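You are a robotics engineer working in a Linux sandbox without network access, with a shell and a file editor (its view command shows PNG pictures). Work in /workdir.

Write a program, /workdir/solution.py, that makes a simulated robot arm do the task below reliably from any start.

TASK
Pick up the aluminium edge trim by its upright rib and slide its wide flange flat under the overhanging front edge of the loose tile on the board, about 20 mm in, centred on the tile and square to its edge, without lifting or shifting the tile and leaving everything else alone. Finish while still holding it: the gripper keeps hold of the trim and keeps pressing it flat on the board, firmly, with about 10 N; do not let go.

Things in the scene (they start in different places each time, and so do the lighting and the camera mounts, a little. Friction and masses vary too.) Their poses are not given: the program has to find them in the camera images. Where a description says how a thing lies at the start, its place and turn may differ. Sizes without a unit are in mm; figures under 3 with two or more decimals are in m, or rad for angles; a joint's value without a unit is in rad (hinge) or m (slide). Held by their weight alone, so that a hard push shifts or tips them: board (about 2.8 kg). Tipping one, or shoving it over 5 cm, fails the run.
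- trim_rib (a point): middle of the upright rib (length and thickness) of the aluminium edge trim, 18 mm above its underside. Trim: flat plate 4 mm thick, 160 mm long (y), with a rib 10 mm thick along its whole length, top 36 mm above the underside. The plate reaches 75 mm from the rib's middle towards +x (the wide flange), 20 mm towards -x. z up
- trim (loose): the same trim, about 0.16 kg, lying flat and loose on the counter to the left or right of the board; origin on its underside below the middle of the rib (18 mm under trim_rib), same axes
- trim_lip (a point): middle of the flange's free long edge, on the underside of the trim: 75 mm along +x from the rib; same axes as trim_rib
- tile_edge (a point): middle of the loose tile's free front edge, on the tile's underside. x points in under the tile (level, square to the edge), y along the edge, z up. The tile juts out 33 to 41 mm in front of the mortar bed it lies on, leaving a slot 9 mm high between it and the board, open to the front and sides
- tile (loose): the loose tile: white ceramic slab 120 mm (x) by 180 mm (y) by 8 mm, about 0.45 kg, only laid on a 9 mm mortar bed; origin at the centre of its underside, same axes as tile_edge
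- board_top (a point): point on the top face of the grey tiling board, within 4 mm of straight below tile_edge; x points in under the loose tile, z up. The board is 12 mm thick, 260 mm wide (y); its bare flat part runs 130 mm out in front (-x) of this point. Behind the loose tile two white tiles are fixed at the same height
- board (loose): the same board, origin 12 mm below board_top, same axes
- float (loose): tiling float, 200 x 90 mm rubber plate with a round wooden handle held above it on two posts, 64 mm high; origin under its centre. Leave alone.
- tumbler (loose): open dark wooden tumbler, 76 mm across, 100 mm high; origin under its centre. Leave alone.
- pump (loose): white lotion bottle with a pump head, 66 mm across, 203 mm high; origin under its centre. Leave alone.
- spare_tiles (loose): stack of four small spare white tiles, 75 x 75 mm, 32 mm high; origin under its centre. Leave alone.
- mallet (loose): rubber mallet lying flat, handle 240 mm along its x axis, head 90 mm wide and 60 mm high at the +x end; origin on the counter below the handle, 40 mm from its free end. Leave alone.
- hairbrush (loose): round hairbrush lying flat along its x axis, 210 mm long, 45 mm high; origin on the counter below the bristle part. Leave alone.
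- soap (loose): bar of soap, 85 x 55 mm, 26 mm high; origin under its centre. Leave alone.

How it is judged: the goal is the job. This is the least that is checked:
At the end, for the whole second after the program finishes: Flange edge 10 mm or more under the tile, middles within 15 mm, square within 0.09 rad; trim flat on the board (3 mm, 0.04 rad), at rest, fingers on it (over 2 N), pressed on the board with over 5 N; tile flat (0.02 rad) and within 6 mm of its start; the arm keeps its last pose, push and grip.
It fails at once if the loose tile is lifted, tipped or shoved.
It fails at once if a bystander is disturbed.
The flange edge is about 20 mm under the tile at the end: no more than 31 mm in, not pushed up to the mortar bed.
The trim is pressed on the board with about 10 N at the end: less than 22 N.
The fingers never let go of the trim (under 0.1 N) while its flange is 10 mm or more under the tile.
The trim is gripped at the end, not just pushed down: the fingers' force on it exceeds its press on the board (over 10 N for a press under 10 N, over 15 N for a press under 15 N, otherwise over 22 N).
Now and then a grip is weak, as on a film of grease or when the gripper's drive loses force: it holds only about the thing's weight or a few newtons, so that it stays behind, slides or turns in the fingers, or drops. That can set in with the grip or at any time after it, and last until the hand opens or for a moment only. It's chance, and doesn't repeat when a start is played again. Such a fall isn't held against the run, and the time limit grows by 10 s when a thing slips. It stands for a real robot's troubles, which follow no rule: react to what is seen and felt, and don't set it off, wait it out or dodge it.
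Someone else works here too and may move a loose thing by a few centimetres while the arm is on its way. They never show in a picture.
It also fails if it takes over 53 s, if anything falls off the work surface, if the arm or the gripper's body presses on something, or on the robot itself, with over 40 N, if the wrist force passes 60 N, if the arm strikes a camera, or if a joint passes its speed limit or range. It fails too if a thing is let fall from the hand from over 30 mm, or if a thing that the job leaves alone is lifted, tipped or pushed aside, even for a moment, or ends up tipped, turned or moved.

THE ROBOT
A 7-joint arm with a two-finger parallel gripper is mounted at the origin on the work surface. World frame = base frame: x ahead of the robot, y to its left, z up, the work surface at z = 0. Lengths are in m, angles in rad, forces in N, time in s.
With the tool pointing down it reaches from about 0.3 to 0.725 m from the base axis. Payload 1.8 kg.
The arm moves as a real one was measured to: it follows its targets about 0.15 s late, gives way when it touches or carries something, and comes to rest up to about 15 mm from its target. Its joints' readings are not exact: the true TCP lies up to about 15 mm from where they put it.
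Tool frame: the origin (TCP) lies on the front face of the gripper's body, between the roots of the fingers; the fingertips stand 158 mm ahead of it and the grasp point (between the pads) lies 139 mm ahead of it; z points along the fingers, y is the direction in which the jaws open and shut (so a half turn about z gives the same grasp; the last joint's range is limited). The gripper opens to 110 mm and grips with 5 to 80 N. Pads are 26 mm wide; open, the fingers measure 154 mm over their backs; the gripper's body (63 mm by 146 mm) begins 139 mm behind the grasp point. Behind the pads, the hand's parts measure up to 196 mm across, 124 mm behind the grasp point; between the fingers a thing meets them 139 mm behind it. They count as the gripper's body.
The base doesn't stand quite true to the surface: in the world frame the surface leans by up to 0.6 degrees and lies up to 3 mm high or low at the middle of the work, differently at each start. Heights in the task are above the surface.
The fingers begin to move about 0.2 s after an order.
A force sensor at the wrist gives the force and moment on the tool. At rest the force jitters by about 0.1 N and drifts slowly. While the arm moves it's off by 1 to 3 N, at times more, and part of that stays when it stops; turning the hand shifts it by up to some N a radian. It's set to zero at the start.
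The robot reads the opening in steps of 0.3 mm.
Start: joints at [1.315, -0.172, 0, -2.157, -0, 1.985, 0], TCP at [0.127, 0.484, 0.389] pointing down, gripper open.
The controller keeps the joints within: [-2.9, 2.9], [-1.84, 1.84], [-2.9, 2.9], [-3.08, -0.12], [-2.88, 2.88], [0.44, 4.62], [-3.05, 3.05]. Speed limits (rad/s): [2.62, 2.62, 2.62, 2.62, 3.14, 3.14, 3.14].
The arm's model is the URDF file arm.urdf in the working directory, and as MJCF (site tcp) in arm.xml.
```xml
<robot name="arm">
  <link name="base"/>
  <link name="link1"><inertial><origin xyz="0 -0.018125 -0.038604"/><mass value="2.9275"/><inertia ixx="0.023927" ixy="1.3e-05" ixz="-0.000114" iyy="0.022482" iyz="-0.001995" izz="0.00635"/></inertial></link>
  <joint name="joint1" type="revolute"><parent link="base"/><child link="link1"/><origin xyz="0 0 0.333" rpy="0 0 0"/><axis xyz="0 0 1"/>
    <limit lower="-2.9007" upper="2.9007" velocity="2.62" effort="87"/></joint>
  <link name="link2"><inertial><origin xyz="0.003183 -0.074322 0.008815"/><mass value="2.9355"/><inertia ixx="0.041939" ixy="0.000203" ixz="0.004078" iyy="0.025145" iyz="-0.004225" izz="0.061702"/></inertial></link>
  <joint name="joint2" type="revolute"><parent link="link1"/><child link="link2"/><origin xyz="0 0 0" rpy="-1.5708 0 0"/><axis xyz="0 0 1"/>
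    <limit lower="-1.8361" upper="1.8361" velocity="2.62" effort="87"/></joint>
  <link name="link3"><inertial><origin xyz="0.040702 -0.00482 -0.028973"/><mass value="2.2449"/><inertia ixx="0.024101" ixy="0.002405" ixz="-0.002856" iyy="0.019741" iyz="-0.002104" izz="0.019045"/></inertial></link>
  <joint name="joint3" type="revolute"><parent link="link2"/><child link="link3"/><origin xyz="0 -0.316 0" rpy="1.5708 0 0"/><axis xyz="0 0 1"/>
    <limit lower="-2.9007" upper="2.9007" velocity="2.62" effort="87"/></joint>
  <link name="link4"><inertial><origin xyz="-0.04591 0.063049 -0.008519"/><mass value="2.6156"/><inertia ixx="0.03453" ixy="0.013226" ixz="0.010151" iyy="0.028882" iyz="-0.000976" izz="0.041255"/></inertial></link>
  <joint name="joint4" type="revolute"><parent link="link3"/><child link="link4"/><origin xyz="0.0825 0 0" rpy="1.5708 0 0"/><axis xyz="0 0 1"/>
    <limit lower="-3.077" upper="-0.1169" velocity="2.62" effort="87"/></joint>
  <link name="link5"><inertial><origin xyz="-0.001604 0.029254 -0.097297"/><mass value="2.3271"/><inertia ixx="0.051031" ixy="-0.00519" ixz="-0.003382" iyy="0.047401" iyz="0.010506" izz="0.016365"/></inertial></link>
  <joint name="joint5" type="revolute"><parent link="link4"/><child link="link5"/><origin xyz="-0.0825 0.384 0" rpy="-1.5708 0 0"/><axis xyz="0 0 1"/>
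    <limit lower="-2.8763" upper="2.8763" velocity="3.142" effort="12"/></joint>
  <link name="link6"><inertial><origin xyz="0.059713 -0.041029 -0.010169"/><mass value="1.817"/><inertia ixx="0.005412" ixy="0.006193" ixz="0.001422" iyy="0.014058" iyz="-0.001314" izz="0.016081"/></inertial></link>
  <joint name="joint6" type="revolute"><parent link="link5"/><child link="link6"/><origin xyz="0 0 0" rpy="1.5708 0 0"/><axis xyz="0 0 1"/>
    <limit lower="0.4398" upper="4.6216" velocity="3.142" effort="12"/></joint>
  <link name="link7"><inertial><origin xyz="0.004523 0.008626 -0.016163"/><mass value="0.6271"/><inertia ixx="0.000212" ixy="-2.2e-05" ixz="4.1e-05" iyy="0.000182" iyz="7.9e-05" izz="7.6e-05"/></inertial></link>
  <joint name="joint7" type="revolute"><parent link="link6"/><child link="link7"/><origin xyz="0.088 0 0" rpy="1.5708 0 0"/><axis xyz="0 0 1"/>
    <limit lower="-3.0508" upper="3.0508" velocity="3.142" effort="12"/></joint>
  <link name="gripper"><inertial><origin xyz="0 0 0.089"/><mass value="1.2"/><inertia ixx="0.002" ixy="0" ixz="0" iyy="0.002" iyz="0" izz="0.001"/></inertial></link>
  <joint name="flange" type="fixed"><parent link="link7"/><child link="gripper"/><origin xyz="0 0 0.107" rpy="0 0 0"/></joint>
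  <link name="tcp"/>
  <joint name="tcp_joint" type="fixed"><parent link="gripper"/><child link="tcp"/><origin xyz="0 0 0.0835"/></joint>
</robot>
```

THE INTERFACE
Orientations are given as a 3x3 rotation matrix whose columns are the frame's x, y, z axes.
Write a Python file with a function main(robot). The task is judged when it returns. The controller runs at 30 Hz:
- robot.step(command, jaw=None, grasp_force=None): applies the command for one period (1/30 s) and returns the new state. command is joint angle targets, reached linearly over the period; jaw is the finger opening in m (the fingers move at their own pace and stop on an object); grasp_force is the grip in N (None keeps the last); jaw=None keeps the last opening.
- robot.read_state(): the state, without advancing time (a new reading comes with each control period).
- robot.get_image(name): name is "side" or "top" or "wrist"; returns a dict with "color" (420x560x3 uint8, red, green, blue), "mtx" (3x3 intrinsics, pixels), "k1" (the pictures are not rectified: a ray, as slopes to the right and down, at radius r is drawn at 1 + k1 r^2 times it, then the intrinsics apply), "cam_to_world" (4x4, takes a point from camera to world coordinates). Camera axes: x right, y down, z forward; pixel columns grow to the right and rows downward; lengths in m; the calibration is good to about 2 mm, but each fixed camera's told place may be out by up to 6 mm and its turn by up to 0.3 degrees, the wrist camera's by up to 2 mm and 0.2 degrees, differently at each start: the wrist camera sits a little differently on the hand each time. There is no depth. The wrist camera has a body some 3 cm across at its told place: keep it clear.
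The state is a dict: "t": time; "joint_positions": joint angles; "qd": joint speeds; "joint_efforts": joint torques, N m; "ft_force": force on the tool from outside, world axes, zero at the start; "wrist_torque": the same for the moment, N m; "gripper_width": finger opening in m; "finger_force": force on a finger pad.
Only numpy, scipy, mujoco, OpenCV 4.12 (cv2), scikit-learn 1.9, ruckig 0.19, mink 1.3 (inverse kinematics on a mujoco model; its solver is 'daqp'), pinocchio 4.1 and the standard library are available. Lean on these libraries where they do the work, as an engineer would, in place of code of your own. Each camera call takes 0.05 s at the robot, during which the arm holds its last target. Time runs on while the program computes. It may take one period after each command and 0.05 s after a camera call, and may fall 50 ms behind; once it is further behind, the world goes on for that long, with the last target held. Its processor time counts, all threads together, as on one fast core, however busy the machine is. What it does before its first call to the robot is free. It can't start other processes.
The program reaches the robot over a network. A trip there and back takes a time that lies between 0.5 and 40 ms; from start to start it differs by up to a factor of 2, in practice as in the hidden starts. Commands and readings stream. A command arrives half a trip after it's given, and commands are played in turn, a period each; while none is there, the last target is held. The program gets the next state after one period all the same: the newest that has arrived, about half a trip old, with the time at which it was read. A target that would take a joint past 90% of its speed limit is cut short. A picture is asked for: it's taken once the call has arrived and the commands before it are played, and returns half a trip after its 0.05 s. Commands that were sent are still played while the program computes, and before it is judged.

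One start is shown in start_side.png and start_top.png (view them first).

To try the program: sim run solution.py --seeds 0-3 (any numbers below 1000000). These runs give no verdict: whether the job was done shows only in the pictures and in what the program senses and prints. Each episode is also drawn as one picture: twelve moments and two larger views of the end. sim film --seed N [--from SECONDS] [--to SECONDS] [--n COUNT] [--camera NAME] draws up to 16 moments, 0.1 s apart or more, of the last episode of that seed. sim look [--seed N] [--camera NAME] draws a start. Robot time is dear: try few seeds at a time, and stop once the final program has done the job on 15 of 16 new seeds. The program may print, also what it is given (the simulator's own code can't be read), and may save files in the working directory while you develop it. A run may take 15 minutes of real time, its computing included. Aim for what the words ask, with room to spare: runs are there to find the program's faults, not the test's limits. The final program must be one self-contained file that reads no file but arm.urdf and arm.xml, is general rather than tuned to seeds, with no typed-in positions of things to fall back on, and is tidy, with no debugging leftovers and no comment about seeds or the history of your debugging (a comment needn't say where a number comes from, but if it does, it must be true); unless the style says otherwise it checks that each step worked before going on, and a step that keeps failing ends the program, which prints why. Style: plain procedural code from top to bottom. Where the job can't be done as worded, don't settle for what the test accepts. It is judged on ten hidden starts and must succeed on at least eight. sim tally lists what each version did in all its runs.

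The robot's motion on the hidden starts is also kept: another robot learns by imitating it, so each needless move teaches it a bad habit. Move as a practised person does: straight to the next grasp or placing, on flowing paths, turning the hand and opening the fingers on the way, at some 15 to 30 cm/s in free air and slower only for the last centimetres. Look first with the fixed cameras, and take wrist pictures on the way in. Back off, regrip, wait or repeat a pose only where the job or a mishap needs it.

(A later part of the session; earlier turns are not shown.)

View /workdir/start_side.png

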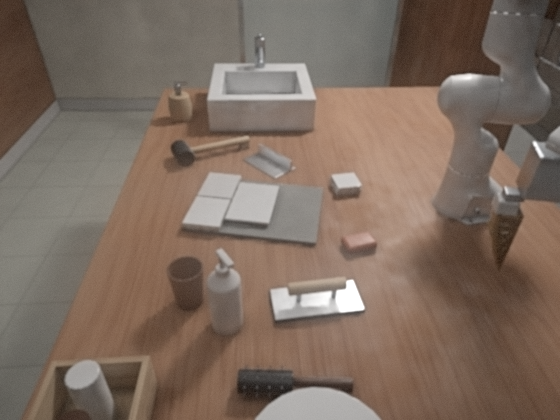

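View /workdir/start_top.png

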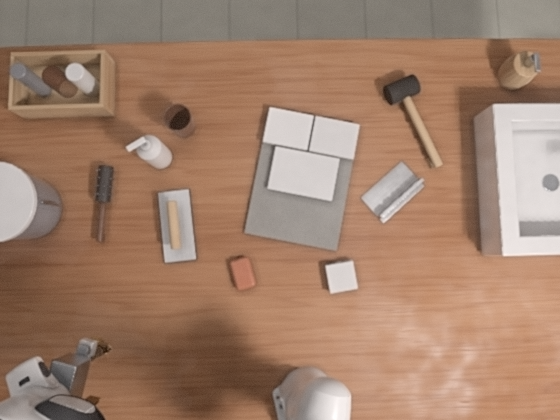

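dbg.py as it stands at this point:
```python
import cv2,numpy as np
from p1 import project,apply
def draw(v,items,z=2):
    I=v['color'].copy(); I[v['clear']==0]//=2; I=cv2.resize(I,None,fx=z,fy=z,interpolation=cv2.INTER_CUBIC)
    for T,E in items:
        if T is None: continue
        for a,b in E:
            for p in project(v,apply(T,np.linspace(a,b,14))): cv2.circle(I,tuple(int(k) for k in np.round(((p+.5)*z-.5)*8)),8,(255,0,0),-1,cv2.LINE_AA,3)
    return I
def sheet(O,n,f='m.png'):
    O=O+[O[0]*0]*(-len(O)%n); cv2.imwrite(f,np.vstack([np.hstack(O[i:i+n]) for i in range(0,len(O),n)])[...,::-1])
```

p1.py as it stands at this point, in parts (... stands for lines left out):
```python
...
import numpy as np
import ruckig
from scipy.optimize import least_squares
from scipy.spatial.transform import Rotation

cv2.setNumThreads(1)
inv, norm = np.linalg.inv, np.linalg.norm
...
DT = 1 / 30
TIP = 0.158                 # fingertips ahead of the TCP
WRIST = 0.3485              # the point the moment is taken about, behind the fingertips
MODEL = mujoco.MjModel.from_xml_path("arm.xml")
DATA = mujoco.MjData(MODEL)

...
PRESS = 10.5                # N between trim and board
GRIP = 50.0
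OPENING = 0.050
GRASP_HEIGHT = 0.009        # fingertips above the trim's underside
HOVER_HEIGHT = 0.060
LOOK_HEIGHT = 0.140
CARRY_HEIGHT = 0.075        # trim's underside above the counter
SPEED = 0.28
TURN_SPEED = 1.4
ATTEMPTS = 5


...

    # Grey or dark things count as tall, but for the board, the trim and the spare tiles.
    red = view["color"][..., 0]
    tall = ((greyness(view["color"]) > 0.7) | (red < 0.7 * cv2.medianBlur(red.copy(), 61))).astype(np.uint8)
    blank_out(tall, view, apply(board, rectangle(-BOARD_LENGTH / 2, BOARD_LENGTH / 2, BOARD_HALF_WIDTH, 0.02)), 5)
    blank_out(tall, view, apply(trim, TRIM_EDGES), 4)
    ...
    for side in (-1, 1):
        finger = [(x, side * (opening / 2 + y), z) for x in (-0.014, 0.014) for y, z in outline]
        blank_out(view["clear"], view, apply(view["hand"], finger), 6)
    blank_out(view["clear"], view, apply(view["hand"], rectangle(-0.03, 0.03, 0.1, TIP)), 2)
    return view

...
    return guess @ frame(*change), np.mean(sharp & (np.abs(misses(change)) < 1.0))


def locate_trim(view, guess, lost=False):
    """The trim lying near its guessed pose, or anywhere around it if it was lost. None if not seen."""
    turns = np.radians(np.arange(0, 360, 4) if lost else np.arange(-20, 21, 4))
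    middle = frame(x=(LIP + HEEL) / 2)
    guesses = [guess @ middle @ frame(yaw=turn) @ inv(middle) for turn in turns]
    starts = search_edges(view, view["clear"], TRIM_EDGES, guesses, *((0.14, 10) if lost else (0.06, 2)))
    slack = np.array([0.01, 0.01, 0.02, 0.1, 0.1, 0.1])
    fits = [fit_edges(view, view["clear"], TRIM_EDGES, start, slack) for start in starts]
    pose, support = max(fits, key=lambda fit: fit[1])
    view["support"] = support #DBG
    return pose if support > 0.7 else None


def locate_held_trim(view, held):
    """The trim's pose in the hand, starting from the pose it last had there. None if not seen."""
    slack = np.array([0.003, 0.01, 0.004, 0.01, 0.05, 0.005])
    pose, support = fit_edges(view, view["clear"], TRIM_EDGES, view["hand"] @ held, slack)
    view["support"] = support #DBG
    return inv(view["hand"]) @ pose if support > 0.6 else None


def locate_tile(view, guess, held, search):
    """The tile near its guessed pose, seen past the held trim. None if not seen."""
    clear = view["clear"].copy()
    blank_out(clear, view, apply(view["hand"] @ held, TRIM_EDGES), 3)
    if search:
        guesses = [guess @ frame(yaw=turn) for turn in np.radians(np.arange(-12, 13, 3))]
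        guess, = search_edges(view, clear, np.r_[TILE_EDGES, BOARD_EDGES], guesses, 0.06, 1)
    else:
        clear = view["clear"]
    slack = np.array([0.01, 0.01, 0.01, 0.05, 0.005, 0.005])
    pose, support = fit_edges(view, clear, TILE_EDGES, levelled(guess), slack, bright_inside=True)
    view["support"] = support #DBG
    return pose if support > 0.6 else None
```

```bash
cd /workdir; python - <<'E'
s=open('p1.py').read()
s=s[:s.index('def locate_trim')]
s=s.replace('rectangle(-0.03, 0.03, 0.1, TIP)','rectangle(-0.028, 0.028, 0.1, TIP)').replace('"]) > 0.7) | (red < 0.7 *','"]) > 0.5) | (red < 0.65 *')
s=s.replace('GRASP_HEIGHT = 0.009','GRASP_HEIGHT = 0.005').replace('MODEL = mujoco','LAG = 0.17                  # s by which the measured pose trails its target\nMODEL = mujoco')
s=s.replace('ATTEMPTS = 5','BLEND = 0.55                # s by which one stroke overlaps the next in free air\nATTEMPTS = 5')
s+='''def locate_trim(view, guess, lost=False):
    """The trim lying near its guessed pose, or anywhere around it if it was lost. None if not seen."""
    middle = frame(x=(LIP + HEEL) / 2)
    degrees = np.r_[0:360:5] if lost else np.r_[-20:21:5, 160:201:5]
    shifts = (0, -0.09, 0.09) if lost else (0,)
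    guesses = [guess @ middle @ frame(x, y, 0, turn) @ inv(middle)
               for x in shifts for y in shifts for turn in np.radians(degrees)]
    starts = search_edges(view, view["clear"], TRIM_EDGES, guesses, 0.06, 16 if lost else 2)
    slack = np.array([0.01, 0.01, 0.02, 0.1, 0.1, 0.1])
    fits = [fit_edges(view, view["clear"], TRIM_EDGES, start, slack) for start in starts]
    pose, support = max(fits, key=lambda fit: fit[1])
    return pose if support > 0.7 else None


def locate_held_trim(view, held, lip_hidden):
    """The trim's pose in the hand, starting from the pose it last had there. None if not seen."""
    hand, clear = view["hand"], view["clear"]
    if lip_hidden:
        edges, slack = np.delete(TRIM_EDGES, 2, axis=0), np.array([0.001, 0.01, 0.0003, 0.005, 0.003, 0.003])
    else:
        edges, slack = TRIM_EDGES, np.array([0.003, 0.01, 0.004, 0.01, 0.04, 0.005])
    pose, support = fit_edges(view, clear, edges, hand @ held, slack)
    if support < 0.8 and not lip_hidden:
        # It may have slid along the pads, though not across them.
        guesses = [hand @ frame(z=-drop) @ held for drop in (0, 0.008, 0.016, 0.024)]
        for start in search_edges(view, clear, edges, guesses, 0.025, 2):
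            across = (inv(hand @ held) @ start)[0, 3]
            other, other_support = fit_edges(view, clear, edges, start @ frame(x=-across), slack)
            if other_support > support + 0.12:
                pose, support = other, other_support
    return inv(hand) @ pose if support > 0.55 else None


def locate_tile(view, guess, held, search):
    """The tile near its guessed pose; searched for past the held trim, or only refined. None if not seen."""
    clear = view["clear"].copy()
    if search:
        blank_out(clear, view, apply(view["hand"] @ held, TRIM_EDGES), 2)
        guesses = [guess @ frame(yaw=turn) for turn in np.radians(np.r_[-15:16:3])]
        guess, = search_edges(view, clear, np.r_[TILE_EDGES, BOARD_EDGES], guesses, 0.06, 1)
    slack = np.array([0.01, 0.01, 0.01 if search else 0.0005, 0.05, 0.005, 0.005])
    pose, support = fit_edges(view, clear, TILE_EDGES, guess, slack, bright_inside=True)
    return levelled(pose) if support > 0.6 else None


# ---------------------------------------------------------------- arm

TCP_IN_HAND = frame(z=TIP) @ np.diag([1.0, -1, -1, 1])


def hand_pose(state):
    """Where the joint readings put the hand."""
    DATA.qpos[:] = state["joint_positions"]
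    mujoco.mj_kinematics(MODEL, DATA)
    tcp = np.eye(4)
    tcp[:3, :3], tcp[:3, 3] = DATA.site("tcp").xmat.reshape(3, 3), DATA.site("tcp").xpos
    return tcp @ inv(TCP_IN_HAND)


def connect(robot):
    """The record of the arm's state that the functions below share."""
    camera = robot.get_image("wrist")["cam_to_world"]
    state = robot.read_state()
    posture = mink.PostureTask(MODEL, cost=[0, 0, 0.1, 0, 0, 0, 0])
    posture.set_target(state["joint_positions"])
    here = coords(hand_pose(state))
    return SimpleNamespace(
        robot=robot, state=state, mount=inv(hand_pose(state)) @ camera,
        joints=mink.Configuration(MODEL, np.array(state["joint_positions"])),
        tasks=[mink.FrameTask("tcp", "site", 10.0, 3.0), posture],
        limits=[mink.ConfigurationLimit(MODEL, min_distance_from_limits=0.06)],
        goal=here,                  # hand coordinates once all strokes have run
        strokes=[],                 # straight moves under way; overlapping ones add up to a curve
        expected=here.copy(),       # where the lagging hand should be by now
        offset=np.zeros(6),         # added to the target against friction and sag
        jaw=state["gripper_width"],
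        press=0.0,                  # wanted force on the board; 0 holds a height instead
        wrenches=[np.zeros(6)], tare=np.zeros(6))


def go(arm, goal, speed=SPEED):
    """Start a stroke from the last goal to a new one, on top of the strokes under way."""
    change = goal - arm.goal
    length = max(norm(change[:3]), norm(change[3:]) * SPEED / TURN_SPEED, 1e-4)
    request, profile = ruckig.InputParameter(1), ruckig.Trajectory(1)
    request.current_position, request.target_position = [0.0], [length]
    request.max_velocity, request.max_acceleration, request.max_jerk = [speed], [0.7], [4.0]
    ruckig.Ruckig(1).calculate(request, profile)
    times = np.arange(DT, profile.duration, DT)
    arm.strokes.append([change * (1 - profile.at_time(t)[0][0] / length) for t in times])
    arm.goal = np.array(goal)


def halt(arm):
    """Drop the strokes under way and make the hand's present pose the goal."""
    arm.strokes = []
    arm.goal = arm.expected + difference(coords(hand_pose(arm.state)), arm.expected)
    arm.expected = arm.goal.copy()


def wrench(arm, count=3):
    """Smoothed force and moment since the last taring."""
    return np.mean(arm.wrenches[-count:], axis=0) - arm.tare


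def pressure_centre(arm):
    """Where the board pushes on the trim, as a world x and y offset from the fingertips."""
    force, moment = np.split(wrench(arm), 2)
    moment = moment + np.cross((WRIST + GRASP_HEIGHT) * hand_pose(arm.state)[:3, 2], force)
    return np.array([-moment[1], moment[0]]) / max(force[2], 1.0)


def tick(arm):
    """One control period: advance the strokes, correct the pose or the press, and command the joints."""
    arm.strokes = [stroke for stroke in arm.strokes if stroke]
    target = arm.goal - sum(stroke.pop(0) for stroke in arm.strokes)

    # The lag is known only roughly, so errors count for less at speed.
    lead = (target - arm.expected) / LAG
    calm = 1 / (1 + (norm(lead[:3]) / 0.12) ** 2)
    gains = 3.0 * np.array([calm, calm, calm, calm / (1 + (lead[3] / 0.1) ** 2), calm, calm])
    rates = gains * difference(arm.expected, coords(hand_pose(arm.state)))
    if arm.press:
        rates[2] = 0.0026 * (wrench(arm)[2] - arm.press)
    most = np.array([0.025, 0.025, 0.045, 0.08, 0.08, 0.08])
    arm.offset = np.clip(arm.offset + rates * DT, -most, most)

    arm.tasks[0].set_target(mink.SE3.from_matrix(frame(*(target + arm.offset)) @ TCP_IN_HAND))
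    for _ in range(2):
        velocity = mink.solve_ik(arm.joints, arm.tasks, DT, "daqp", damping=1e-3, limits=arm.limits)
        arm.joints.integrate_inplace(velocity, DT)
    before = arm.state["t"]
    arm.state = arm.robot.step(arm.joints.q, jaw=arm.jaw, grasp_force=GRIP)
    arm.expected += (target - arm.expected) * (1 - np.exp((before - arm.state["t"]) / LAG))
    arm.wrenches.append(np.r_[arm.state["ft_force"], arm.state["wrist_torque"]])


def follow(arm, left=0.0, stop=None):
    """Run the strokes until `left` seconds of them remain. False if stop(arm) cut that short."""
    while any(len(stroke) * DT > left for stroke in arm.strokes):
        tick(arm)
        if stop and stop(arm):
            return False
    return True


def wait_for(arm, condition, seconds):
    for _ in range(round(seconds / DT)):
        if condition(arm):
            return True
        tick(arm)
    return False


def wrist_view(arm):
    return prepare_wrist_view(arm.robot.get_image("wrist"), arm.mount, arm.state["gripper_width"])


def goal_for(arm, hand):
    """Coordinates of a hand pose, with the yaw nearest to the present goal's."""
    return arm.goal + difference(coords(hand), arm.goal)


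def wrist_turn(goal):
    """About how far from its middle the last joint stands at these hand coordinates."""
    return abs(np.arctan2(goal[1], goal[0]) - goal[3])


def raised(goal, height):
    return goal + [0, 0, height, 0, 0, 0]


def is_open(arm):
    return arm.state["gripper_width"] > OPENING - 0.003


def is_empty(arm):
    return arm.state["gripper_width"] < 0.004


def grips_firmly(arm):
    return 0.004 < arm.state["gripper_width"] < 0.014 and arm.state["finger_force"] > GRIP / 2


def touches(arm):
    return wrench(arm, 2)[2] > 4.5


# ---------------------------------------------------------------- steps
# Each step returns None if it worked, or else what went wrong.

def grasp_goal(arm, trim):
    """Hand coordinates with the jaws across the middle of the rib, the way round that needs least turning."""
    if norm(coords(trim)[4:]) < 0.07:
        trim = levelled(trim)
    goals = [goal_for(arm, trim @ frame(z=GRASP_HEIGHT, yaw=turn)) for turn in (-np.pi / 2, np.pi / 2)]
    return min(goals, key=lambda goal: abs(goal[3] - arm.goal[3]))


def place_goal(arm, scene, depth):
    """Hand coordinates that rest the trim on the board, centred and square, its lip `depth` under the tile."""
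    held = levelled(scene.held)
    held[2, 3] = apply(scene.held, rectangle(HEEL, LIP, HALF_LENGTH, 0))[..., 2].min()
    return goal_for(arm, scene.tile @ frame(x=depth - LIP) @ inv(held))


def lip_coords(arm, scene):
    """The lip's coordinates in the tile's frame: depth, offset to the side, height, skew and tilts."""
    return coords(inv(scene.tile) @ hand_pose(arm.state) @ scene.held @ frame(x=LIP))


def look_at_trim(arm, scene, lost=False):
    trim = locate_trim(wrist_view(arm), scene.trim, lost)
    if trim is not None:
        scene.trim = trim
    return trim is not None


def look_at_slot(arm, scene, search=False):
    """Update the held trim and the tile from one wrist picture. Returns whether each was seen."""
    view = wrist_view(arm)
    held = locate_held_trim(view, scene.held, lip_hidden=arm.press > 0 and lip_coords(arm, scene)[0] > -0.005)
    if held is not None:
        scene.held = held
    tile = locate_tile(view, scene.tile, scene.held, search)
    if tile is not None:
        scene.tile = tile
    return held is not None, tile is not None


def find_lost_trim(arm, scene):
    """Rise and search the counter around where the trim was last, keeping that place clear of the fingers."""
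    for back in (0.07, 0.15):
        goal = np.r_[scene.trim[:2, 3], scene.trim[2, 3] + LOOK_HEIGHT, arm.goal[3], 0, 0]
        goal[:2] -= back * frame(*goal)[:2, 0]
        go(arm, raised(arm.goal, goal[2] - arm.goal[2]))
        follow(arm, 0.4)
        go(arm, goal)
        follow(arm)
        wait_for(arm, is_open, 1.0)
        if look_at_trim(arm, scene, lost=True):
            return
    raise RuntimeError("the trim cannot be found again")


def approach(arm, scene):
    """Bring the open fingers to just above the rib, correcting the aim by wrist pictures on the way down."""
    arm.jaw = OPENING
    goal = grasp_goal(arm, scene.trim)
    if norm(goal[:3] - arm.goal[:3]) < 0.025 and abs(goal[3] - arm.goal[3]) < 0.3:
        return None

    # Of the two ways round, take the nearer that leaves the wrist room for the turn to the tile.
    turn = wrap(coords(scene.tile)[3] - coords(scene.trim)[3])
    for yaw in sorted(goal[3] + np.pi * np.r_[-1:2], key=lambda yaw: abs(yaw - arm.goal[3])):
        if max(wrist_turn(np.r_[goal[:3], yaw]), wrist_turn(np.r_[scene.tile[:3, 3], yaw + turn])) < 2.4:
            goal[3] = yaw
            break

    above = raised(goal, LOOK_HEIGHT)
    nearest = min(np.linspace(arm.goal, above, 20)[3:-3], key=lambda point: norm(point[:2]))
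    if norm(nearest[:2]) < BASE_CLEARANCE:
        nearest[:2] *= BASE_CLEARANCE / norm(nearest[:2])
        go(arm, nearest)
        follow(arm, BLEND)
    go(arm, above)
    follow(arm, BLEND)
    go(arm, raised(goal, HOVER_HEIGHT), 0.15)
    follow(arm, 0.5)
    if look_at_trim(arm, scene):
        go(arm, raised(grasp_goal(arm, scene.trim), HOVER_HEIGHT), 0.15)
    for _ in range(3):
        follow(arm, 0.2)
        if look_at_trim(arm, scene):
            hover = raised(grasp_goal(arm, scene.trim), HOVER_HEIGHT)
            if norm(hover[:2] - arm.goal[:2]) < 0.01:
                return None
            go(arm, hover, 0.15)
        else:
            follow(arm)
    return "the trim is not where it was expected"


def grasp(arm, scene):
    """Lower the fingertips to just above the plate, close on the rib, and see how the trim sits in the hand."""
    goal = grasp_goal(arm, scene.trim)
    arm.tare += wrench(arm, 15)
    go(arm, goal, 0.08)
    follow(arm, stop=touches)
    wait_for(arm, lambda arm: touches(arm) or hand_pose(arm.state)[2, 3] < goal[2] + 0.004, 0.5)
    if touches(arm):
        halt(arm)
        if arm.goal[2] > goal[2] + 0.012:
            return "the fingers met something on the way down"
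    while arm.jaw > 0:
        arm.jaw = max(arm.jaw - 0.12 * DT, 0.0)
        tick(arm)
    if not wait_for(arm, grips_firmly, 0.7):
        return "the fingers got no firm grip on the rib"

    along, _, height, yaw = coords(inv(hand_pose(arm.state)) @ scene.trim)[:4]
    held = locate_held_trim(wrist_view(arm), frame(along, 0, height, np.sign(yaw) * np.pi / 2), lip_hidden=False)
    if held is None:
        return "the trim is not seen between the fingers"
    scene.held = held
    return None


def clear_route(scene, start, end):
    """Goals for the carry: the end alone, or first a step aside if the turning trim would sweep something tall."""
    outline = np.concatenate([np.linspace(a, b, 16)
                              for a, b in rectangle(HEEL - 0.02, LIP + 0.02, HALF_LENGTH + 0.02, 0)])
    onward = np.r_[end[:2] - start[:2], 0, 0, 0, 0]
    inward = np.r_[-start[:2] / norm(start[:2]), 0, 0, 0, 0]
    routes = [[end]] + [[start + share * onward + aside * inward, end]
                        for share in (0.25, 0.5) for aside in (0, 0.04, 0.08)]

    def cost(route):
        legs = list(zip([start] + route, route))
        poses = np.concatenate([np.linspace(a, b, 24 // len(legs)) for a, b in legs])
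        pixels = project(scene.top, np.stack([apply(frame(*pose) @ scene.held, outline) for pose in poses]))
        hits = sample(scene.tall, pixels).sum(axis=1)
        return 0.05 * hits.max() + sum(norm(b[:2] - a[:2]) + 0.01 for a, b in legs)

    return min(routes, key=cost)


def carry(arm, scene):
    """Take the trim over the low bystanders and lower it to just above the board, in front of the slot."""
    def upset(arm):
        return is_empty(arm) or touches(arm)

    depth, side, height, skew = lip_coords(arm, scene)[:4]
    if abs(depth + GAP) < 0.012 and abs(side) < 0.03 and abs(height) < 0.007 and abs(skew) < 0.08:
        go(arm, raised(place_goal(arm, scene, -GAP), LANDING_HEIGHT), 0.08)
        return None if follow(arm, stop=is_empty) else "the trim stayed behind"

    end = raised(place_goal(arm, scene, -GAP), CARRY_HEIGHT - BOARD_TOP)
    if wrist_turn(end) > 2.85:
        end[3] -= 2 * np.pi * np.sign(end[3])
    end[2] = max(end[2], arm.goal[2] + CARRY_HEIGHT - BOARD_TOP)
    start = np.r_[arm.goal[:2], end[2], arm.goal[3], 0, 0]
    go(arm, start)
    if not follow(arm, 0.25, is_empty):
        return "the trim stayed behind"
    for goal in clear_route(scene, start, end):
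        go(arm, goal)
        if not follow(arm, BLEND, is_empty):
            return "the trim fell on the way"
    if not follow(arm, 0.35, is_empty):
        return "the trim fell on the way"
    if not look_at_slot(arm, scene, search=True)[1]:
        go(arm, arm.goal - np.r_[0.03 * scene.tile[:2, 0], 0, 0, 0, 0])
        if not follow(arm, stop=is_empty):
            return "the trim fell on the way"
        if not look_at_slot(arm, scene, search=True)[1]:
            raise RuntimeError("the wrist camera does not show the tile")

    # Get over the landing place before sinking to the tile's height.
    landing = raised(place_goal(arm, scene, -GAP), LANDING_HEIGHT)
    go(arm, raised(landing, arm.goal[2] - landing[2]), 0.15)
    follow(arm, 0.45)
    arm.tare += wrench(arm, 15)
    go(arm, landing, 0.1)
    if not follow(arm, 0.1, upset):
        halt(arm)
    return "the trim fell over the board" if is_empty(arm) else None


def level(arm, scene):
    """Tilt the hand a little so that the press moves towards the flange's root. True if well inside the plate."""
    if wrench(arm)[2] < 4.0:
        return False
    axes = (hand_pose(arm.state) @ scene.held)[:2, :2]
    miss = axes.T @ pressure_centre(arm) - [0.025, 0]
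    excess = axes @ (np.clip(miss, -0.06, 0.06) - np.clip(miss, -0.01, 0.01))
    arm.goal[4:] = np.clip(arm.goal[4:] + 0.4 * DT * np.array([excess[1], -excess[0]]), -0.06, 0.06)
    return abs(miss[0]) < 0.035 and abs(miss[1]) < 0.05


def settle_press(arm, scene, seconds):
    """Let the press and the levelling settle. False if the press is not reached."""
    for _ in range(round(seconds / DT)):
        tick(arm)
        flat = level(arm, scene)
        if is_empty(arm) or (flat and abs(wrench(arm, 5)[2] - arm.press) < 1.2):
            break
    return not is_empty(arm) and abs(wrench(arm, 5)[2] - arm.press) < 3.0


def set_down(arm, scene):
    """Line up with the slot from close by, then press the trim flat on the board in front of it."""
    look_at_slot(arm, scene, search=True)
    if not touches(arm):
        go(arm, raised(place_goal(arm, scene, -GAP), LANDING_HEIGHT - 0.004), 0.05)
        wait_for(arm, is_empty, 0.25)
        follow(arm)
    if not touches(arm):
        arm.tare += wrench(arm, 4)
    arm.press = PRESS
    if not settle_press(arm, scene, 3.0):
        return "the trim did not come to rest on the board"
    if not all(look_at_slot(arm, scene)):
        return "the trim and the tile are not both seen in front of the slot"
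    if not grips_firmly(arm):
        return "the grip has gone weak"
    if scene.held[2, 3] < -GRASP_HEIGHT - 0.009 or norm(coords(scene.held)[4:]) > 0.08:
        return "the trim has slipped in the fingers"
    if lip_coords(arm, scene)[2] > 0.007:
        return "the lip stands too high for the slot"
    return None


def slide(arm, scene, depth):
    """Slide the pressed trim over the board until its lip is at this depth. False if it jams or the grip fades."""
    inwards = depth > 0
    goal = arm.goal.copy()
    goal[[0, 1, 3]] = place_goal(arm, scene, depth)[[0, 1, 3]]
    go(arm, goal, 0.04)
    for _ in range(len(arm.strokes[-1]) + round(1.0 / DT)):
        tick(arm)
        level(arm, scene)
        if inwards and (norm(wrench(arm)[:2]) > 12.0 or not grips_firmly(arm)):
            halt(arm)
            return False
        miss = difference(coords(hand_pose(arm.state)), goal)
        if not any(arm.strokes) and norm(miss[:2]) < 0.001 and abs(miss[3]) < 0.01:
            break
    return True


def slide_in(arm, scene):
    """Slide the flange under the tile, then check its place by the wrist camera, and the press and the grip."""
    for _ in range(3):
        if not slide(arm, scene, DEPTH):
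            return "the flange jammed" if grips_firmly(arm) else "the grip has gone weak"
        look_at_slot(arm, scene)
        pressed = settle_press(arm, scene, 1.5)
        if not grips_firmly(arm):
            return "the grip has gone weak"
        depth, side, _, skew = lip_coords(arm, scene)[:4]
        if pressed and abs(depth - DEPTH) < 0.003 and abs(side) < 0.004 and abs(skew) < 0.025:
            print(f"Done: flange {1000 * depth:.1f} mm in, {1000 * side:+.1f} mm off centre, {skew:+.3f} rad off "
                  f"square, pressed with {wrench(arm, 5)[2]:.1f} N, gripped with {arm.state['finger_force']:.0f} N.")
            return None
    return "the trim does not settle in its place under the tile"


def recover(arm, scene):
    """After a mishap: draw the flange out of the slot, open the fingers, and see where the trim lies."""
    dropped = is_empty(arm)
    if arm.press and not dropped:
        arm.press = 3.0
        if lip_coords(arm, scene)[0] > -GAP / 2:
            slide(arm, scene, -GAP)
        if lip_coords(arm, scene)[0] > 0.005:
            raise RuntimeError("the flange is stuck under the tile, so the fingers stay shut")
        wait_for(arm, lambda arm: not touches(arm), 1.0)
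    arm.press = 0.0
    halt(arm)
    if scene.held is not None:
        height = scene.trim[2, 3]
        scene.trim = levelled(hand_pose(arm.state) @ scene.held)
        if dropped:
            scene.trim[2, 3] = (height + scene.tile[2, 3]) / 2
        scene.held = None
    arm.jaw = OPENING
    if dropped or not (wait_for(arm, is_open, 1.0) and look_at_trim(arm, scene)):
        find_lost_trim(arm, scene)
    elif not straddles_rib(arm, scene):
        go(arm, raised(arm.goal, max(scene.trim[2, 3] + HOVER_HEIGHT - arm.goal[2], 0)))
        follow(arm, 0.2)


def main(robot):
    try:
        top = robot.get_image("top")
        trim, tile, tall = survey(top)
        scene = SimpleNamespace(top=top, tall=tall, trim=trim, tile=tile, held=None)
        arm = connect(robot)
        for attempt in range(1, ATTEMPTS + 1):
            trouble = (approach(arm, scene) or grasp(arm, scene) or carry(arm, scene)
                       or set_down(arm, scene) or slide_in(arm, scene))
            if trouble is None:
                return
            print(f"Attempt {attempt}, at {arm.state['t']:.1f} s: {trouble}.")
            recover(arm, scene)
        print(f"Giving up after {ATTEMPTS} attempts.")
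    except RuntimeError as reason:
        print(f"Giving up: {reason}.")
'''
s=s.replace('from scipy.spatial.transform import Rotation\n','')
s=s.replace('SPEED = 0.28','LANDING_HEIGHT = 0.012      # trim\'s underside above the board for the last look\nBASE_CLEARANCE = 0.35       # least distance of the hand from the base axis\nSPEED = 0.28')
s=s.replace('''    goal = grasp_goal(arm, scene.trim)
    if norm(goal[:3] - arm.goal[:3]) < 0.025 and abs(goal[3] - arm.goal[3]) < 0.3:
        return None
''','''    if straddles_rib(arm, scene):
        return None
    goal = grasp_goal(arm, scene.trim)
''').replace('def place_goal','''def straddles_rib(arm, scene):
    """Whether the open fingers already stand on both sides of the rib."""
    change = grasp_goal(arm, scene.trim) - arm.goal
    return norm(change[:3]) < 0.025 and abs(change[3]) < 0.3


def place_goal''')
open('solution.py','w').write(s)
E
cat > hook.py <<'E'

# ---- development harness
import pickle,sys
_L=[];_V=[];_S=[]
_tick,_main,_fit,_survey=tick,main,fit_edges,survey
def _who():
    f=sys._getframe()
    while f.f_back.f_code.co_name!='main': f=f.f_back
    return f.f_code.co_name
def tick(arm):
    _tick(arm); _L.append(dict(arm.state,who=_who(),exp=arm.expected.copy(),hand=coords(hand_pose(arm.state)),off=arm.offset.copy(),w=wrench(arm),cop=pressure_centre(arm),q=arm.joints.q,goal=arm.goal.copy()))
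def fit_edges(*a,**k):
    r=_fit(*a,**k); _S.append(round(float(r[1]),2)); return r
def _wrapf(f):
    def g(view,*a,**k):
        _S.clear(); r=f(view,*a,**k); _V.append((f.__name__,_who(),_L[-1]['t'],{k:v for k,v in view.items() if k!='channels'},a,k,r,list(_S))); return r
    return g
locate_trim,locate_held_trim,locate_tile=map(_wrapf,(locate_trim,locate_held_trim,locate_tile))
_T={}
def survey(v):
    _T['top']=v; _T['r']=_survey(v); return _T['r']
def main(robot):
    try: _main(_wrap_robot(robot) if '_wrap_robot' in globals() else robot)
    finally:
        f='data/r_%d.pkl'%(_T['top']['cam_to_world'][0,3]*1e6); print(f); pickle.dump((_L,_V,_T),open(f,'wb'))
E
cat > run.sh <<'E'
cat solution.py hook.py $2 > dev.py; sim run dev.py --seeds $1 | tee out.txt | grep -v printed: | sed 's/(forces smoothed.*limit)//'
awk '/^seed [0-9]+:/{s=$2;sub(":","",s)} /data\/r_/{system("mv "$1" data/s"s".pkl")}' out.txt
E
cat > an.py <<'E'
import sys,pickle
from solution import *
from dbg import draw,sheet
np.set_printoptions(precision=1,suppress=True,linewidth=200,floatmode='fixed')
mode=sys.argv[1];O=[]
for s in sys.argv[2:]:
    L,V,T=pickle.load(open(f'data/s{s}.pkl','rb')); print('seed',s)
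    if 'l' in mode:
        for l in L[::4]: print('%.2f %-8s'%(l['t'],l['who']),l['hand'][:3]*1e3,'e',difference(l['hand'],l['exp'])*1e3,'lean',l['goal'][4:]*1e3,'F',l['w'][:3],(l['cop']@T['r'][1][:2,:2]*1e3).round() if l['w'][2]>4 else '','%.0f %.0f'%(l['gripper_width']*1e3,l['finger_force']))
    if 'v' in mode:
        for n,w,t,v,a,k,r,S in V: print('%.2f'%t,w,n,None if r is None else coords(r)*1e3,S)
    P={}
    for n,w,t,v,a,k,r,S in V:
        P.setdefault(t,(v,[]))[1].append((v['hand']@r if 'held' in n and r is not None else r,TILE_EDGES if 'tile' in n else TRIM_EDGES))
    P=list(P.values())
    if 'p' in mode: O+=[draw(v,it,1) for v,it in P]
    if 'e' in mode: O.append(cv2.putText(draw(*P[-1],1),s,(5,410),0,.7,(255,255,0),2))
if O: sheet(O,4)
E
bash run.sh 0-2; python an.py lv 0; python an.py v 1 2
```

```text
seed 0: ran (14.22 s)
  peaks : {'wrist_N': 11.2, 'joint_speed': 0.34}
    Done: flange 21.2 mm in, +2.4 mm off centre, -0.002 rad off square, pressed with 9.7 N, gripped with 50 N.
    data/r_396409.pkl
seed 1: ran (12.79 s)
  peaks : {'wrist_N': 10.77, 'joint_speed': 0.31}
    Done: flange 20.0 mm in, -2.2 mm off centre, +0.004 rad off square, pressed with 11.1 N, gripped with 50 N.
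    data/r_389692.pkl
seed 2: ran (14.27 s)
  peaks : {'wrist_N': 10.67, 'joint_speed': 0.31}; upsets: ['trim was moved 19 mm at 3.4 s']
    Done: flange 21.5 mm in, +1.3 mm off centre, +0.003 rad off square, pressed with 9.7 N, gripped with 50 N.
    data/r_387758.pkl
seed 0 drawn, picture: /workdir/pics/film_9_0.png
seed 1 drawn, picture: /workdir/pics/film_9_1.png
seed 2 drawn, picture: /workdir/pics/film_9_2.png
3 run
seed 0
0.13 approach [126.5 483.9 229.9] e [-0.0  0.0  0.0  0.0 -0.0  0.0] lean [-0.8  0.2] F [-0.0 -0.1  0.0]  110 0
0.27 approach [126.5 483.8 229.8] e [-0.4  0.8  0.0  3.4 -0.1  0.0] lean [-0.8  0.2] F [-0.1 -0.1 -0.1]  110 0
0.40 approach [126.7 483.3 229.3] e [-3.0  5.3  0.1 25.0 -1.3  0.4] lean [-0.8  0.2] F [-0.5  0.2  0.3]  84 0
0.53 approach [132.6 476.7 225.5] e [-4.2 11.4 -2.2 53.5 -9.3  2.8] lean [-0.8  0.2] F [-1.3  1.5  0.0]  53 0
0.67 approach [148.0 456.4 220.5] e [ -0.6  12.6  -4.5  66.9 -20.4   7.9] lean [-0.8  0.2] F [-1.2  2.0 -0.3]  50 0
0.80 approach [168.1 424.2 217.8] e [  4.3   7.7  -3.9  65.6 -25.5  13.7] lean [-0.8  0.2] F [-0.7  0.8 -0.1]  50 0
0.93 approach [186.5 387.4 216.3] e [  6.1   1.1  -1.8  60.2 -23.9  17.8] lean [-0.8  0.2] F [ 0.2 -0.3 -0.5]  50 0
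1.07 approach [202.0 351.7 213.8] e [  4.2  -3.3  -0.5  57.3 -20.3  20.1] lean [-0.8  0.2] F [0.3 0.4 0.1]  50 0
1.20 approach [217.6 317.7 210.1] e [  2.1  -5.3  -0.4  55.8 -17.0  22.2] lean [-0.8  0.2] F [ 0.6  0.2 -0.4]  50 0
1.33 approach [234.3 284.6 206.0] e [  0.9  -6.1  -0.5  54.9 -13.7  24.0] lean [-0.8  0.2] F [-0.4 -0.1 -0.3]  50 0
1.47 approach [251.2 251.8 202.2] e [ -0.0  -6.5  -0.5  54.4 -10.1  25.4] lean [-0.8  0.2] F [ 0.6 -0.1 -0.4]  50 0
1.60 approach [267.7 218.9 198.6] e [-1.5 -6.9 -0.1 54.1 -6.8 26.6] lean [-0.8  0.2] F [ 0.2  0.1 -0.2]  50 0
1.73 approach [284.8 186.7 195.2] e [-2.2 -6.8  0.4 53.6 -1.6 24.5] lean [0.0 0.0] F [ 0.9 -0.5 -0.0]  50 0
1.87 approach [302.3 154.9 191.5] e [-1.8 -6.4  0.6 52.3  3.6 19.7] lean [0.0 0.0] F [ 0.6 -0.6 -0.1]  50 0
2.00 approach [317.9 123.3 188.3] e [-1.4 -5.8  1.2 52.3  7.8 13.4] lean [0.0 0.0] F [ 1.5 -0.9 -0.1]  50 0
2.13 approach [330.5  91.2 185.6] e [-1.9 -4.8  2.3 53.5 10.6  6.9] lean [0.0 0.0] F [ 0.7 -0.9  0.2]  50 0
2.27 approach [341.0  57.9 182.2] e [-2.7 -3.8  2.8 55.5 11.7  2.0] lean [0.0 0.0] F [ 0.3 -0.6  0.3]  50 0
2.40 approach [350.4  22.9 177.6] e [-3.9 -3.7  2.2 56.0 11.8 -3.6] lean [0.0 0.0] F [ 0.7 -0.6 -0.1]  50 0
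2.53 approach [358.7 -12.8 171.8] e [ -5.8  -4.0   0.3  55.7  10.6 -10.9] lean [0.0 0.0] F [-0.2 -1.2 -0.3]  50 0
2.67 approach [367.8 -48.0 168.2] e [ -6.7  -3.6   0.7  55.7   8.1 -17.3] lean [0.0 0.0] F [ 0.1 -1.6 -0.4]  50 0
2.80 approach [377.9 -83.2 165.8] e [ -6.6  -3.0   2.3  55.9   4.8 -21.0] lean [0.0 0.0] F [ 0.8 -0.8 -0.9]  50 0
2.93 approach [ 387.9 -118.5  162.5] e [ -6.5  -2.5   2.9  56.2   2.0 -20.8] lean [0.0 0.0] F [ 0.4 -1.6  0.2]  50 0
3.07 approach [ 397.7 -153.9  158.3] e [ -6.5  -2.2   2.7  56.2  -0.1 -18.5] lean [0.0 0.0] F [-0.0 -1.9  0.5]  50 0
3.20 approach [ 407.5 -189.0  153.9] e [ -6.0  -3.7   3.7  49.6  -1.5 -15.4] lean [0.0 0.0] F [-0.3 -1.9 -0.2]  50 0
3.33 approach [ 416.2 -219.9  146.2] e [ -4.9  -7.5   6.5  34.1  -1.4 -10.4] lean [0.0 0.0] F [ 0.2 -2.8  0.8]  50 0
3.52 approach [ 423.2 -243.1  120.2] e [-3.9 -8.8  0.2 14.8  3.3  2.5] lean [0.0 0.0] F [-0.0 -2.9  0.2]  50 0
3.65 approach [ 425.6 -245.4  100.8] e [-3.4 -3.0 -4.0 14.7  7.9 12.4] lean [0.0 0.0] F [-0.3 -2.2 -0.9]  50 0
3.83 grasp    [ 428.7 -248.5   82.0] e [-1.1  2.5 -4.9 18.5  8.2 14.5] lean [0.0 0.0] F [-0.0  1.1 -0.3]  50 0
3.97 grasp    [ 428.7 -253.3   73.7] e [-1.3  1.3 -4.9 14.5  7.3 13.4] lean [0.0 0.0] F [-0.4  0.8 -0.9]  50 0
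4.10 grasp    [ 429.3 -256.6   70.4] e [-0.8 -0.2  0.3 11.5  5.1  9.8] lean [0.0 0.0] F [-0.5  0.6  0.2]  50 0
4.23 grasp    [ 430.0 -257.0   65.1] e [-0.2  0.1  4.7 12.4  2.7  6.1] lean [0.0 0.0] F [-0.0  0.4  0.9]  50 0
4.37 grasp    [ 429.2 -256.2   53.9] e [-1.1  1.2  3.6 12.7  1.5  4.6] lean [0.0 0.0] F [-0.4  0.8  0.4]  50 0
4.50 grasp    [ 428.8 -256.0   40.7] e [-1.6  1.4  0.8 10.7  0.7  4.0] lean [0.0 0.0] F [-0.5  1.0 -0.1]  50 0
4.63 grasp    [ 429.5 -256.5   28.6] e [-1.1  0.9 -0.8  8.1 -0.1  3.0] lean [0.0 0.0] F [-0.1  1.0 -0.2]  50 0
4.77 grasp    [ 430.4 -257.0   18.2] e [-0.2  0.3 -2.7  5.5 -0.4  1.9] lean [0.0 0.0] F [-0.4  0.5  0.0]  50 0
4.90 grasp    [ 431.1 -257.3   11.4] e [ 0.4  0.0 -5.0  3.3 -0.3  1.1] lean [0.0 0.0] F [-0.2  0.7 -0.6]  50 0
5.03 grasp    [ 431.7 -257.6   10.8] e [ 1.0 -0.3 -3.7  1.5 -0.9 -0.8] lean [0.0 0.0] F [-0.2  0.8 -0.1]  48 0
5.17 grasp    [ 432.1 -257.7   11.0] e [ 1.4 -0.4 -2.5  0.3 -1.2 -1.9] lean [0.0 0.0] F [-0.5  0.7 -0.0]  34 0
5.30 grasp    [ 432.6 -258.0   11.8] e [ 1.9 -0.7 -1.2 -0.3 -1.9 -3.4] lean [0.0 0.0] F [-0.3  0.7 -0.0]  18 0
5.49 carry    [ 433.1 -258.3   12.7] e [ 2.4 -1.0 -0.1 -0.6 -2.7 -5.1] lean [0.0 0.0] F [ 0.1  0.9 -1.6]  8 50
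5.62 carry    [ 433.1 -258.3   12.7] e [ 2.4 -1.0 -0.9 -0.7 -2.7 -5.1] lean [0.0 0.0] F [-0.4  0.9 -1.5]  8 50
5.76 carry    [ 433.5 -258.7   13.6] e [ 2.8 -1.4 -5.8 -0.9 -3.6 -6.6] lean [0.0 0.0] F [-0.4  0.8 -2.0]  8 50
5.89 carry    [ 437.2 -260.9   22.0] e [  6.5  -3.6 -10.6  -1.1 -10.2 -18.3] lean [0.0 0.0] F [-0.3  0.5 -2.9]  8 50
6.03 carry    [ 439.5 -262.0   43.3] e [  8.7  -4.8  -6.7  -1.2 -12.5 -23.7] lean [0.0 0.0] F [ 0.1  1.0 -2.5]  8 50
6.16 carry    [ 439.2 -261.5   70.9] e [  8.4  -4.5   5.7  -3.4 -11.8 -24.9] lean [0.0 0.0] F [-0.0  0.8 -1.0]  8 50
6.29 carry    [ 435.5 -258.7   88.8] e [  4.4  -4.1  14.7 -23.2  -9.2 -22.1] lean [0.0 0.0] F [-0.9  0.1  0.5]  8 50
6.42 carry    [ 433.1 -252.0   90.0] e [  1.1  -4.6  11.8 -66.5  -3.1 -12.3] lean [0.0 0.0] F [-0.6 -0.3 -0.2]  8 50
6.56 carry    [ 431.3 -236.3   82.8] e [ -2.5  -2.1   2.8 -93.0   5.4   2.6] lean [0.0 0.0] F [-1.4 -0.8 -1.8]  8 50
6.69 carry    [ 433.7 -214.0   77.0] e [ -2.5   2.3  -3.9 -98.4  11.5  15.6] lean [0.0 0.0] F [ 0.2  0.2 -1.7]  8 50
6.83 carry    [ 438.8 -190.5   74.9] e [ -0.0   5.6  -6.4 -93.0  13.2  21.9] lean [0.0 0.0] F [ 0.4  0.4 -1.9]  8 50
6.96 carry    [ 442.3 -168.4   76.1] e [  0.6   6.5  -5.4 -88.6  12.1  22.6] lean [0.0 0.0] F [ 0.1  0.7 -1.0]  8 50
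7.09 carry    [ 443.9 -146.9   78.2] e [ -0.7   6.2  -3.4 -86.4  10.3  21.5] lean [0.0 0.0] F [ 0.2  0.7 -1.1]  8 50
7.22 carry    [ 445.2 -125.1   79.8] e [ -2.3   6.1  -1.9 -85.2   8.9  21.0] lean [0.0 0.0] F [ 0.5  1.3 -0.8]  8 50
7.36 carry    [ 446.9 -103.1   80.5] e [ -3.6   6.0  -1.1 -84.5   7.7  21.2] lean [0.0 0.0] F [ 0.6  1.1 -1.4]  8 50
7.49 carry    [449.1 -81.4  80.9] e [ -4.3   5.7  -0.7 -84.5   6.5  21.2] lean [0.0 0.0] F [ 0.3  1.8 -1.1]  8 50
7.62 carry    [452.3 -59.8  81.1] e [ -4.0   5.1  -0.6 -84.5   5.1  18.9] lean [0.0 0.0] F [ 0.7  1.5 -1.9]  8 50
7.76 carry    [455.6 -38.2  81.2] e [ -3.7   4.6  -0.4 -84.7   3.9  15.8] lean [0.0 0.0] F [ 0.3  1.9 -1.5]  8 50
7.89 carry    [458.3 -16.5  81.6] e [ -3.9   4.2  -0.1 -85.1   2.9  11.9] lean [0.0 0.0] F [ 1.2  2.1 -1.2]  8 50
8.03 carry    [460.2   5.3  82.0] e [ -5.0   3.9   0.3 -85.4   2.4   7.4] lean [0.0 0.0] F [ 0.4  1.8 -1.8]  8 50
8.16 carry    [461.4  27.0  82.5] e [ -6.7   3.4   0.8 -85.8   2.3   2.0] lean [0.0 0.0] F [ 0.2  2.1 -1.3]  8 50
8.29 carry    [462.7  48.5  84.1] e [ -8.3   2.9   2.4 -85.7   2.8  -3.1] lean [0.0 0.0] F [ 0.6  2.1 -1.5]  8 50
8.43 carry    [466.1  69.8  85.6] e [ -7.7   3.7   4.0 -75.9   3.7  -7.9] lean [0.0 0.0] F [ 0.1  1.8 -0.9]  8 50
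8.61 carry    [470.9  91.6  84.4] e [ -5.5   6.6   3.2 -52.5   4.5  -8.4] lean [0.0 0.0] F [-0.1  1.5 -0.3]  8 50
8.74 carry    [473.1  96.5  81.7] e [ -4.5   5.6   4.3 -45.3   3.9  -4.5] lean [0.0 0.0] F [0.1 1.1 0.4]  8 50
8.88 carry    [474.0  94.2  74.3] e [ -4.3   3.1   5.5 -35.3   2.9   2.1] lean [0.0 0.0] F [-0.4  1.3  0.5]  8 50
9.01 carry    [475.9  88.1  60.6] e [ -2.7  -2.5   2.6 -33.9   1.8   7.9] lean [0.0 0.0] F [-0.5  0.0  0.8]  8 50
9.19 set_down [478.2  86.0  39.6] e [ -0.5  -4.3  -7.3 -36.7   0.8  12.0] lean [0.0 0.0] F [-0.1  0.2 -0.5]  8 50
9.32 set_down [479.3  86.1  33.5] e [  0.7  -4.4  -8.8 -36.7   0.2  11.1] lean [0.0 0.0] F [-0.1  0.5 -1.1]  8 50
9.46 set_down [480.8  87.4  34.0] e [  2.5  -3.2  -5.4 -28.7   0.0   6.0] lean [0.0 0.0] F [-0.0 -0.1  0.4]  8 50
9.59 set_down [481.2  89.9  34.5] e [  3.0  -0.8  -3.6 -17.3  -0.2   3.5] lean [0.0 0.0] F [0.2 0.1 0.3]  8 50
9.72 set_down [480.7  91.4  33.9] e [ 2.6  0.7 -3.5 -7.7 -0.6  2.4] lean [0.0 0.0] F [0.3 0.1 0.4]  8 50
9.86 set_down [478.8  91.1  31.4] e [ 0.7  0.4 -5.8 -1.4 -0.8  1.3] lean [0.0 0.0] F [0.1 0.2 0.4]  8 50
9.99 set_down [476.7  90.7  28.6] e [-1.4 -0.1 -8.5  2.0 -0.7 -0.1] lean [0.0 0.0] F [-0.1  0.1  0.1]  8 50
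10.12 set_down [476.5  90.6  26.8] e [ -1.5  -0.2 -10.3   3.3  -0.5  -3.4] lean [0.0 0.0] F [-0.6  0.7  2.7]  8 50
10.26 set_down [477.7  90.7  26.3] e [ -0.4  -0.0 -10.7   3.8  -0.1  -6.7] lean [-0.7 -0.1] F [-1.1  0.2  4.7] [ 65.0 -48.0] 8 50
10.39 set_down [477.9  90.7  26.1] e [ -0.2  -0.0 -10.8   3.8   0.8  -7.1] lean [-1.6 -0.3] F [-1.9 -0.2  7.8] [ 28.0 -13.0] 8 50
10.53 set_down [477.9  90.7  26.1] e [ -0.2  -0.0 -10.8   3.8   1.2  -7.0] lean [-1.8 -0.3] F [-2.2 -0.1  8.7] [ 29.0 -10.0] 8 50
10.66 set_down [477.9  90.7  26.1] e [ -0.2  -0.0 -10.9   3.8   1.5  -6.9] lean [-1.9 -0.2] F [-2.4 -0.1  9.7] [ 25.0 -11.0] 8 50
10.84 slide_in [477.9  90.7  26.1] e [ -0.6   0.1 -10.9   3.9   1.7  -6.9] lean [-2.0 -0.2] F [-2.6 -0.1 10.3] [ 26.0 -11.0] 8 50
10.97 slide_in [478.1  90.8  26.1] e [ -2.7   0.7 -10.8   4.6   1.8  -7.1] lean [-2.0 -0.2] F [-2.7 -0.4 10.0] [23.0 -6.0] 8 50
11.11 slide_in [481.9  91.4  26.2] e [ -2.9   2.3 -10.8   5.3   2.3  -9.5] lean [-2.0 -0.2] F [-2.9 -0.4  8.7] [34.0 -7.0] 8 50
11.24 slide_in [489.8  91.3  26.2] e [  0.4   3.3 -10.8   3.4   3.2 -14.1] lean [-2.3 -0.2] F [-3.0  0.6  9.3] [ 20.0 -30.0] 8 50
11.38 slide_in [498.3  89.9  26.2] e [  4.0   3.2 -10.7  -1.1   4.4 -19.1] lean [-2.9  0.7] F [-2.8  0.5 11.0] [-18.0 -17.0] 8 50
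11.51 slide_in [504.4  88.2  26.3] e [  5.0   2.6 -10.7  -5.2   4.2 -18.9] lean [-2.5  2.7] F [-3.1  0.9 11.6] [-17.0 -16.0] 8 50
11.64 slide_in [509.2  86.4  26.3] e [  4.7   2.1 -10.7  -6.3   3.2 -15.7] lean [-2.3  4.0] F [-3.1  1.1 11.5] [ 8.0 -6.0] 8 50
11.78 slide_in [514.0  84.4  26.3] e [  4.5   1.3 -10.7  -4.9   2.3 -12.6] lean [-2.3  4.1] F [-2.5  0.9 10.4] [19.0  6.0] 8 50
11.91 slide_in [517.9  82.7  26.2] e [  5.3   0.4 -10.7  -3.4   1.6  -9.1] lean [-2.3  4.1] F [-2.5  1.0 11.0] [26.0  8.0] 8 50
12.04 slide_in [518.6  82.3  26.2] e [  4.7   0.3 -10.8  -1.8   0.9  -5.3] lean [-2.3  4.1] F [-2.3  1.0 11.5] [30.0  8.0] 8 50
12.18 slide_in [518.6  82.3  26.2] e [  4.0   0.4 -10.8  -1.5   0.9  -5.1] lean [-2.3  4.0] F [-1.5  1.0 10.5] [38.0  7.0] 8 50
12.31 slide_in [518.6  82.3  26.2] e [  3.7   0.5 -10.8  -1.2   0.9  -5.0] lean [-2.4  3.8] F [-0.9  1.1 10.2] [40.0  6.0] 8 50
12.44 slide_in [518.5  82.2  26.2] e [  3.5   0.5 -10.8  -0.9   0.9  -4.7] lean [-2.5  3.5] F [-0.5  1.3  9.9] [44.0  2.0] 8 50
12.57 slide_in [518.5  82.2  26.2] e [  3.4   0.5 -10.8  -0.8   1.0  -4.4] lean [-2.6  3.1] F [0.0 1.3 9.6] [40.0  3.0] 8 50
12.71 slide_in [518.5  82.2  26.2] e [  3.3   0.5 -10.8  -0.7   1.1  -4.0] lean [-2.7  2.9] F [0.4 1.4 9.6] [40.0  3.0] 8 50
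12.84 slide_in [518.4  82.2  26.2] e [  3.3   0.5 -10.8  -0.6   1.1  -3.6] lean [-2.7  2.6] F [0.8 1.5 9.7] [39.0  0.0] 8 50
3.40 approach locate_trim [ 430.1 -258.0    7.4 2933.0  -12.4   -4.0] [1.0, 1.0]
3.75 approach locate_trim [ 430.7 -257.3    7.7 2933.4  -23.2   -5.8] [0.88, 0.46]
5.40 grasp locate_held_trim [   -2.8    -1.0    -6.1 -1569.2     3.4     3.8] [1.0]
8.43 carry locate_held_trim [   -3.0    -0.5    -5.6 -1569.8     4.4     2.3] [1.0]
8.43 carry locate_tile [ 569.6   60.5   22.2 -285.5   -0.0    0.0] [0.89]
9.07 set_down locate_held_trim [   -2.9    -0.7    -6.2 -1570.4     4.9    -2.8] [1.0]
9.07 set_down locate_tile [ 569.2   61.5   22.2 -280.3   -0.0    0.0] [0.89]
10.66 set_down locate_held_trim [   -3.0    -0.9    -6.8 -1569.2     4.7    -2.5] [1.0]
10.66 set_down locate_tile [ 567.9   62.9   22.3 -288.7   -0.0    0.0] [0.93]
12.84 slide_in locate_held_trim [   -2.9    -1.0    -6.8 -1569.7     4.9    -2.5] [0.92]
12.84 slide_in locate_tile [ 569.4   61.4   22.6 -287.2   -0.0    0.0] [1.0]
seed 1
1.60 approach locate_trim [ 415.3  397.6    6.3 2938.9    7.0   -2.5] [1.0, 1.0]
1.95 approach locate_trim [ 414.5  397.8    6.2 2932.2    7.3  -10.1] [0.88, 0.83]
3.64 grasp locate_held_trim [  -0.3    1.3   -5.5 1570.0    0.1   -8.0] [0.9]
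6.39 carry locate_held_trim [  -0.2    2.0   -8.5 1568.4    0.1  -23.6] [0.7, 0.67, 0.7]
6.39 carry locate_tile [545.0 -62.2  21.7 272.7  -0.0   0.0] [1.0]
7.11 set_down locate_held_trim [  -0.2    1.1   -6.1 1567.6    5.0  -13.3] [0.95]
7.11 set_down locate_tile [544.8 -60.3  16.6 262.8  -0.0   0.0] [0.86]
9.19 set_down locate_held_trim [  -0.1    1.1   -6.7 1569.6    8.9  -18.7] [1.0]
9.19 set_down locate_tile [543.6 -60.0  16.6 274.7  -0.0   0.0] [1.0]
11.41 slide_in locate_held_trim [  -0.1    1.0   -6.7 1569.8    9.8  -18.5] [0.86]
11.41 slide_in locate_tile [545.1 -59.7  17.1 271.6  -0.0   0.0] [1.0]
seed 2
3.80 approach locate_trim [  418.3  -380.3     4.0 -1881.7   -14.5   -13.8] [1.0, 1.0]
4.19 approach locate_trim [  418.8  -379.4     2.1 -1879.9   -21.3   -22.7] [1.0, 0.82]
5.88 grasp locate_held_trim [   -2.8    -0.6    -4.6 -1572.1     0.2     0.4] [1.0]
8.19 carry locate_held_trim [   -3.1    -1.0    -7.2 -1569.7     2.2    -5.0] [1.0]
8.19 carry locate_tile [ 651.9  -38.6   20.6 -246.5   -0.0    0.0] [0.93]
8.84 set_down locate_held_trim [   -2.7    -0.8    -7.3 -1571.7     2.1    -2.1] [0.94]
8.84 set_down locate_tile [ 651.8  -39.7   19.2 -229.9   -0.0    0.0] [0.69]
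10.69 set_down locate_held_trim [   -2.6    -0.7    -6.3 -1574.8     1.8    15.6] [1.0]
10.69 set_down locate_tile [ 650.0  -37.7   19.2 -243.7   -0.0    0.0] [0.93]
12.88 slide_in locate_held_trim [   -2.7    -0.7    -6.3 -1575.4     1.8    15.7] [0.83]
12.88 slide_in locate_tile [ 652.1  -38.9   19.4 -244.7   -0.0    0.0] [0.95]
```

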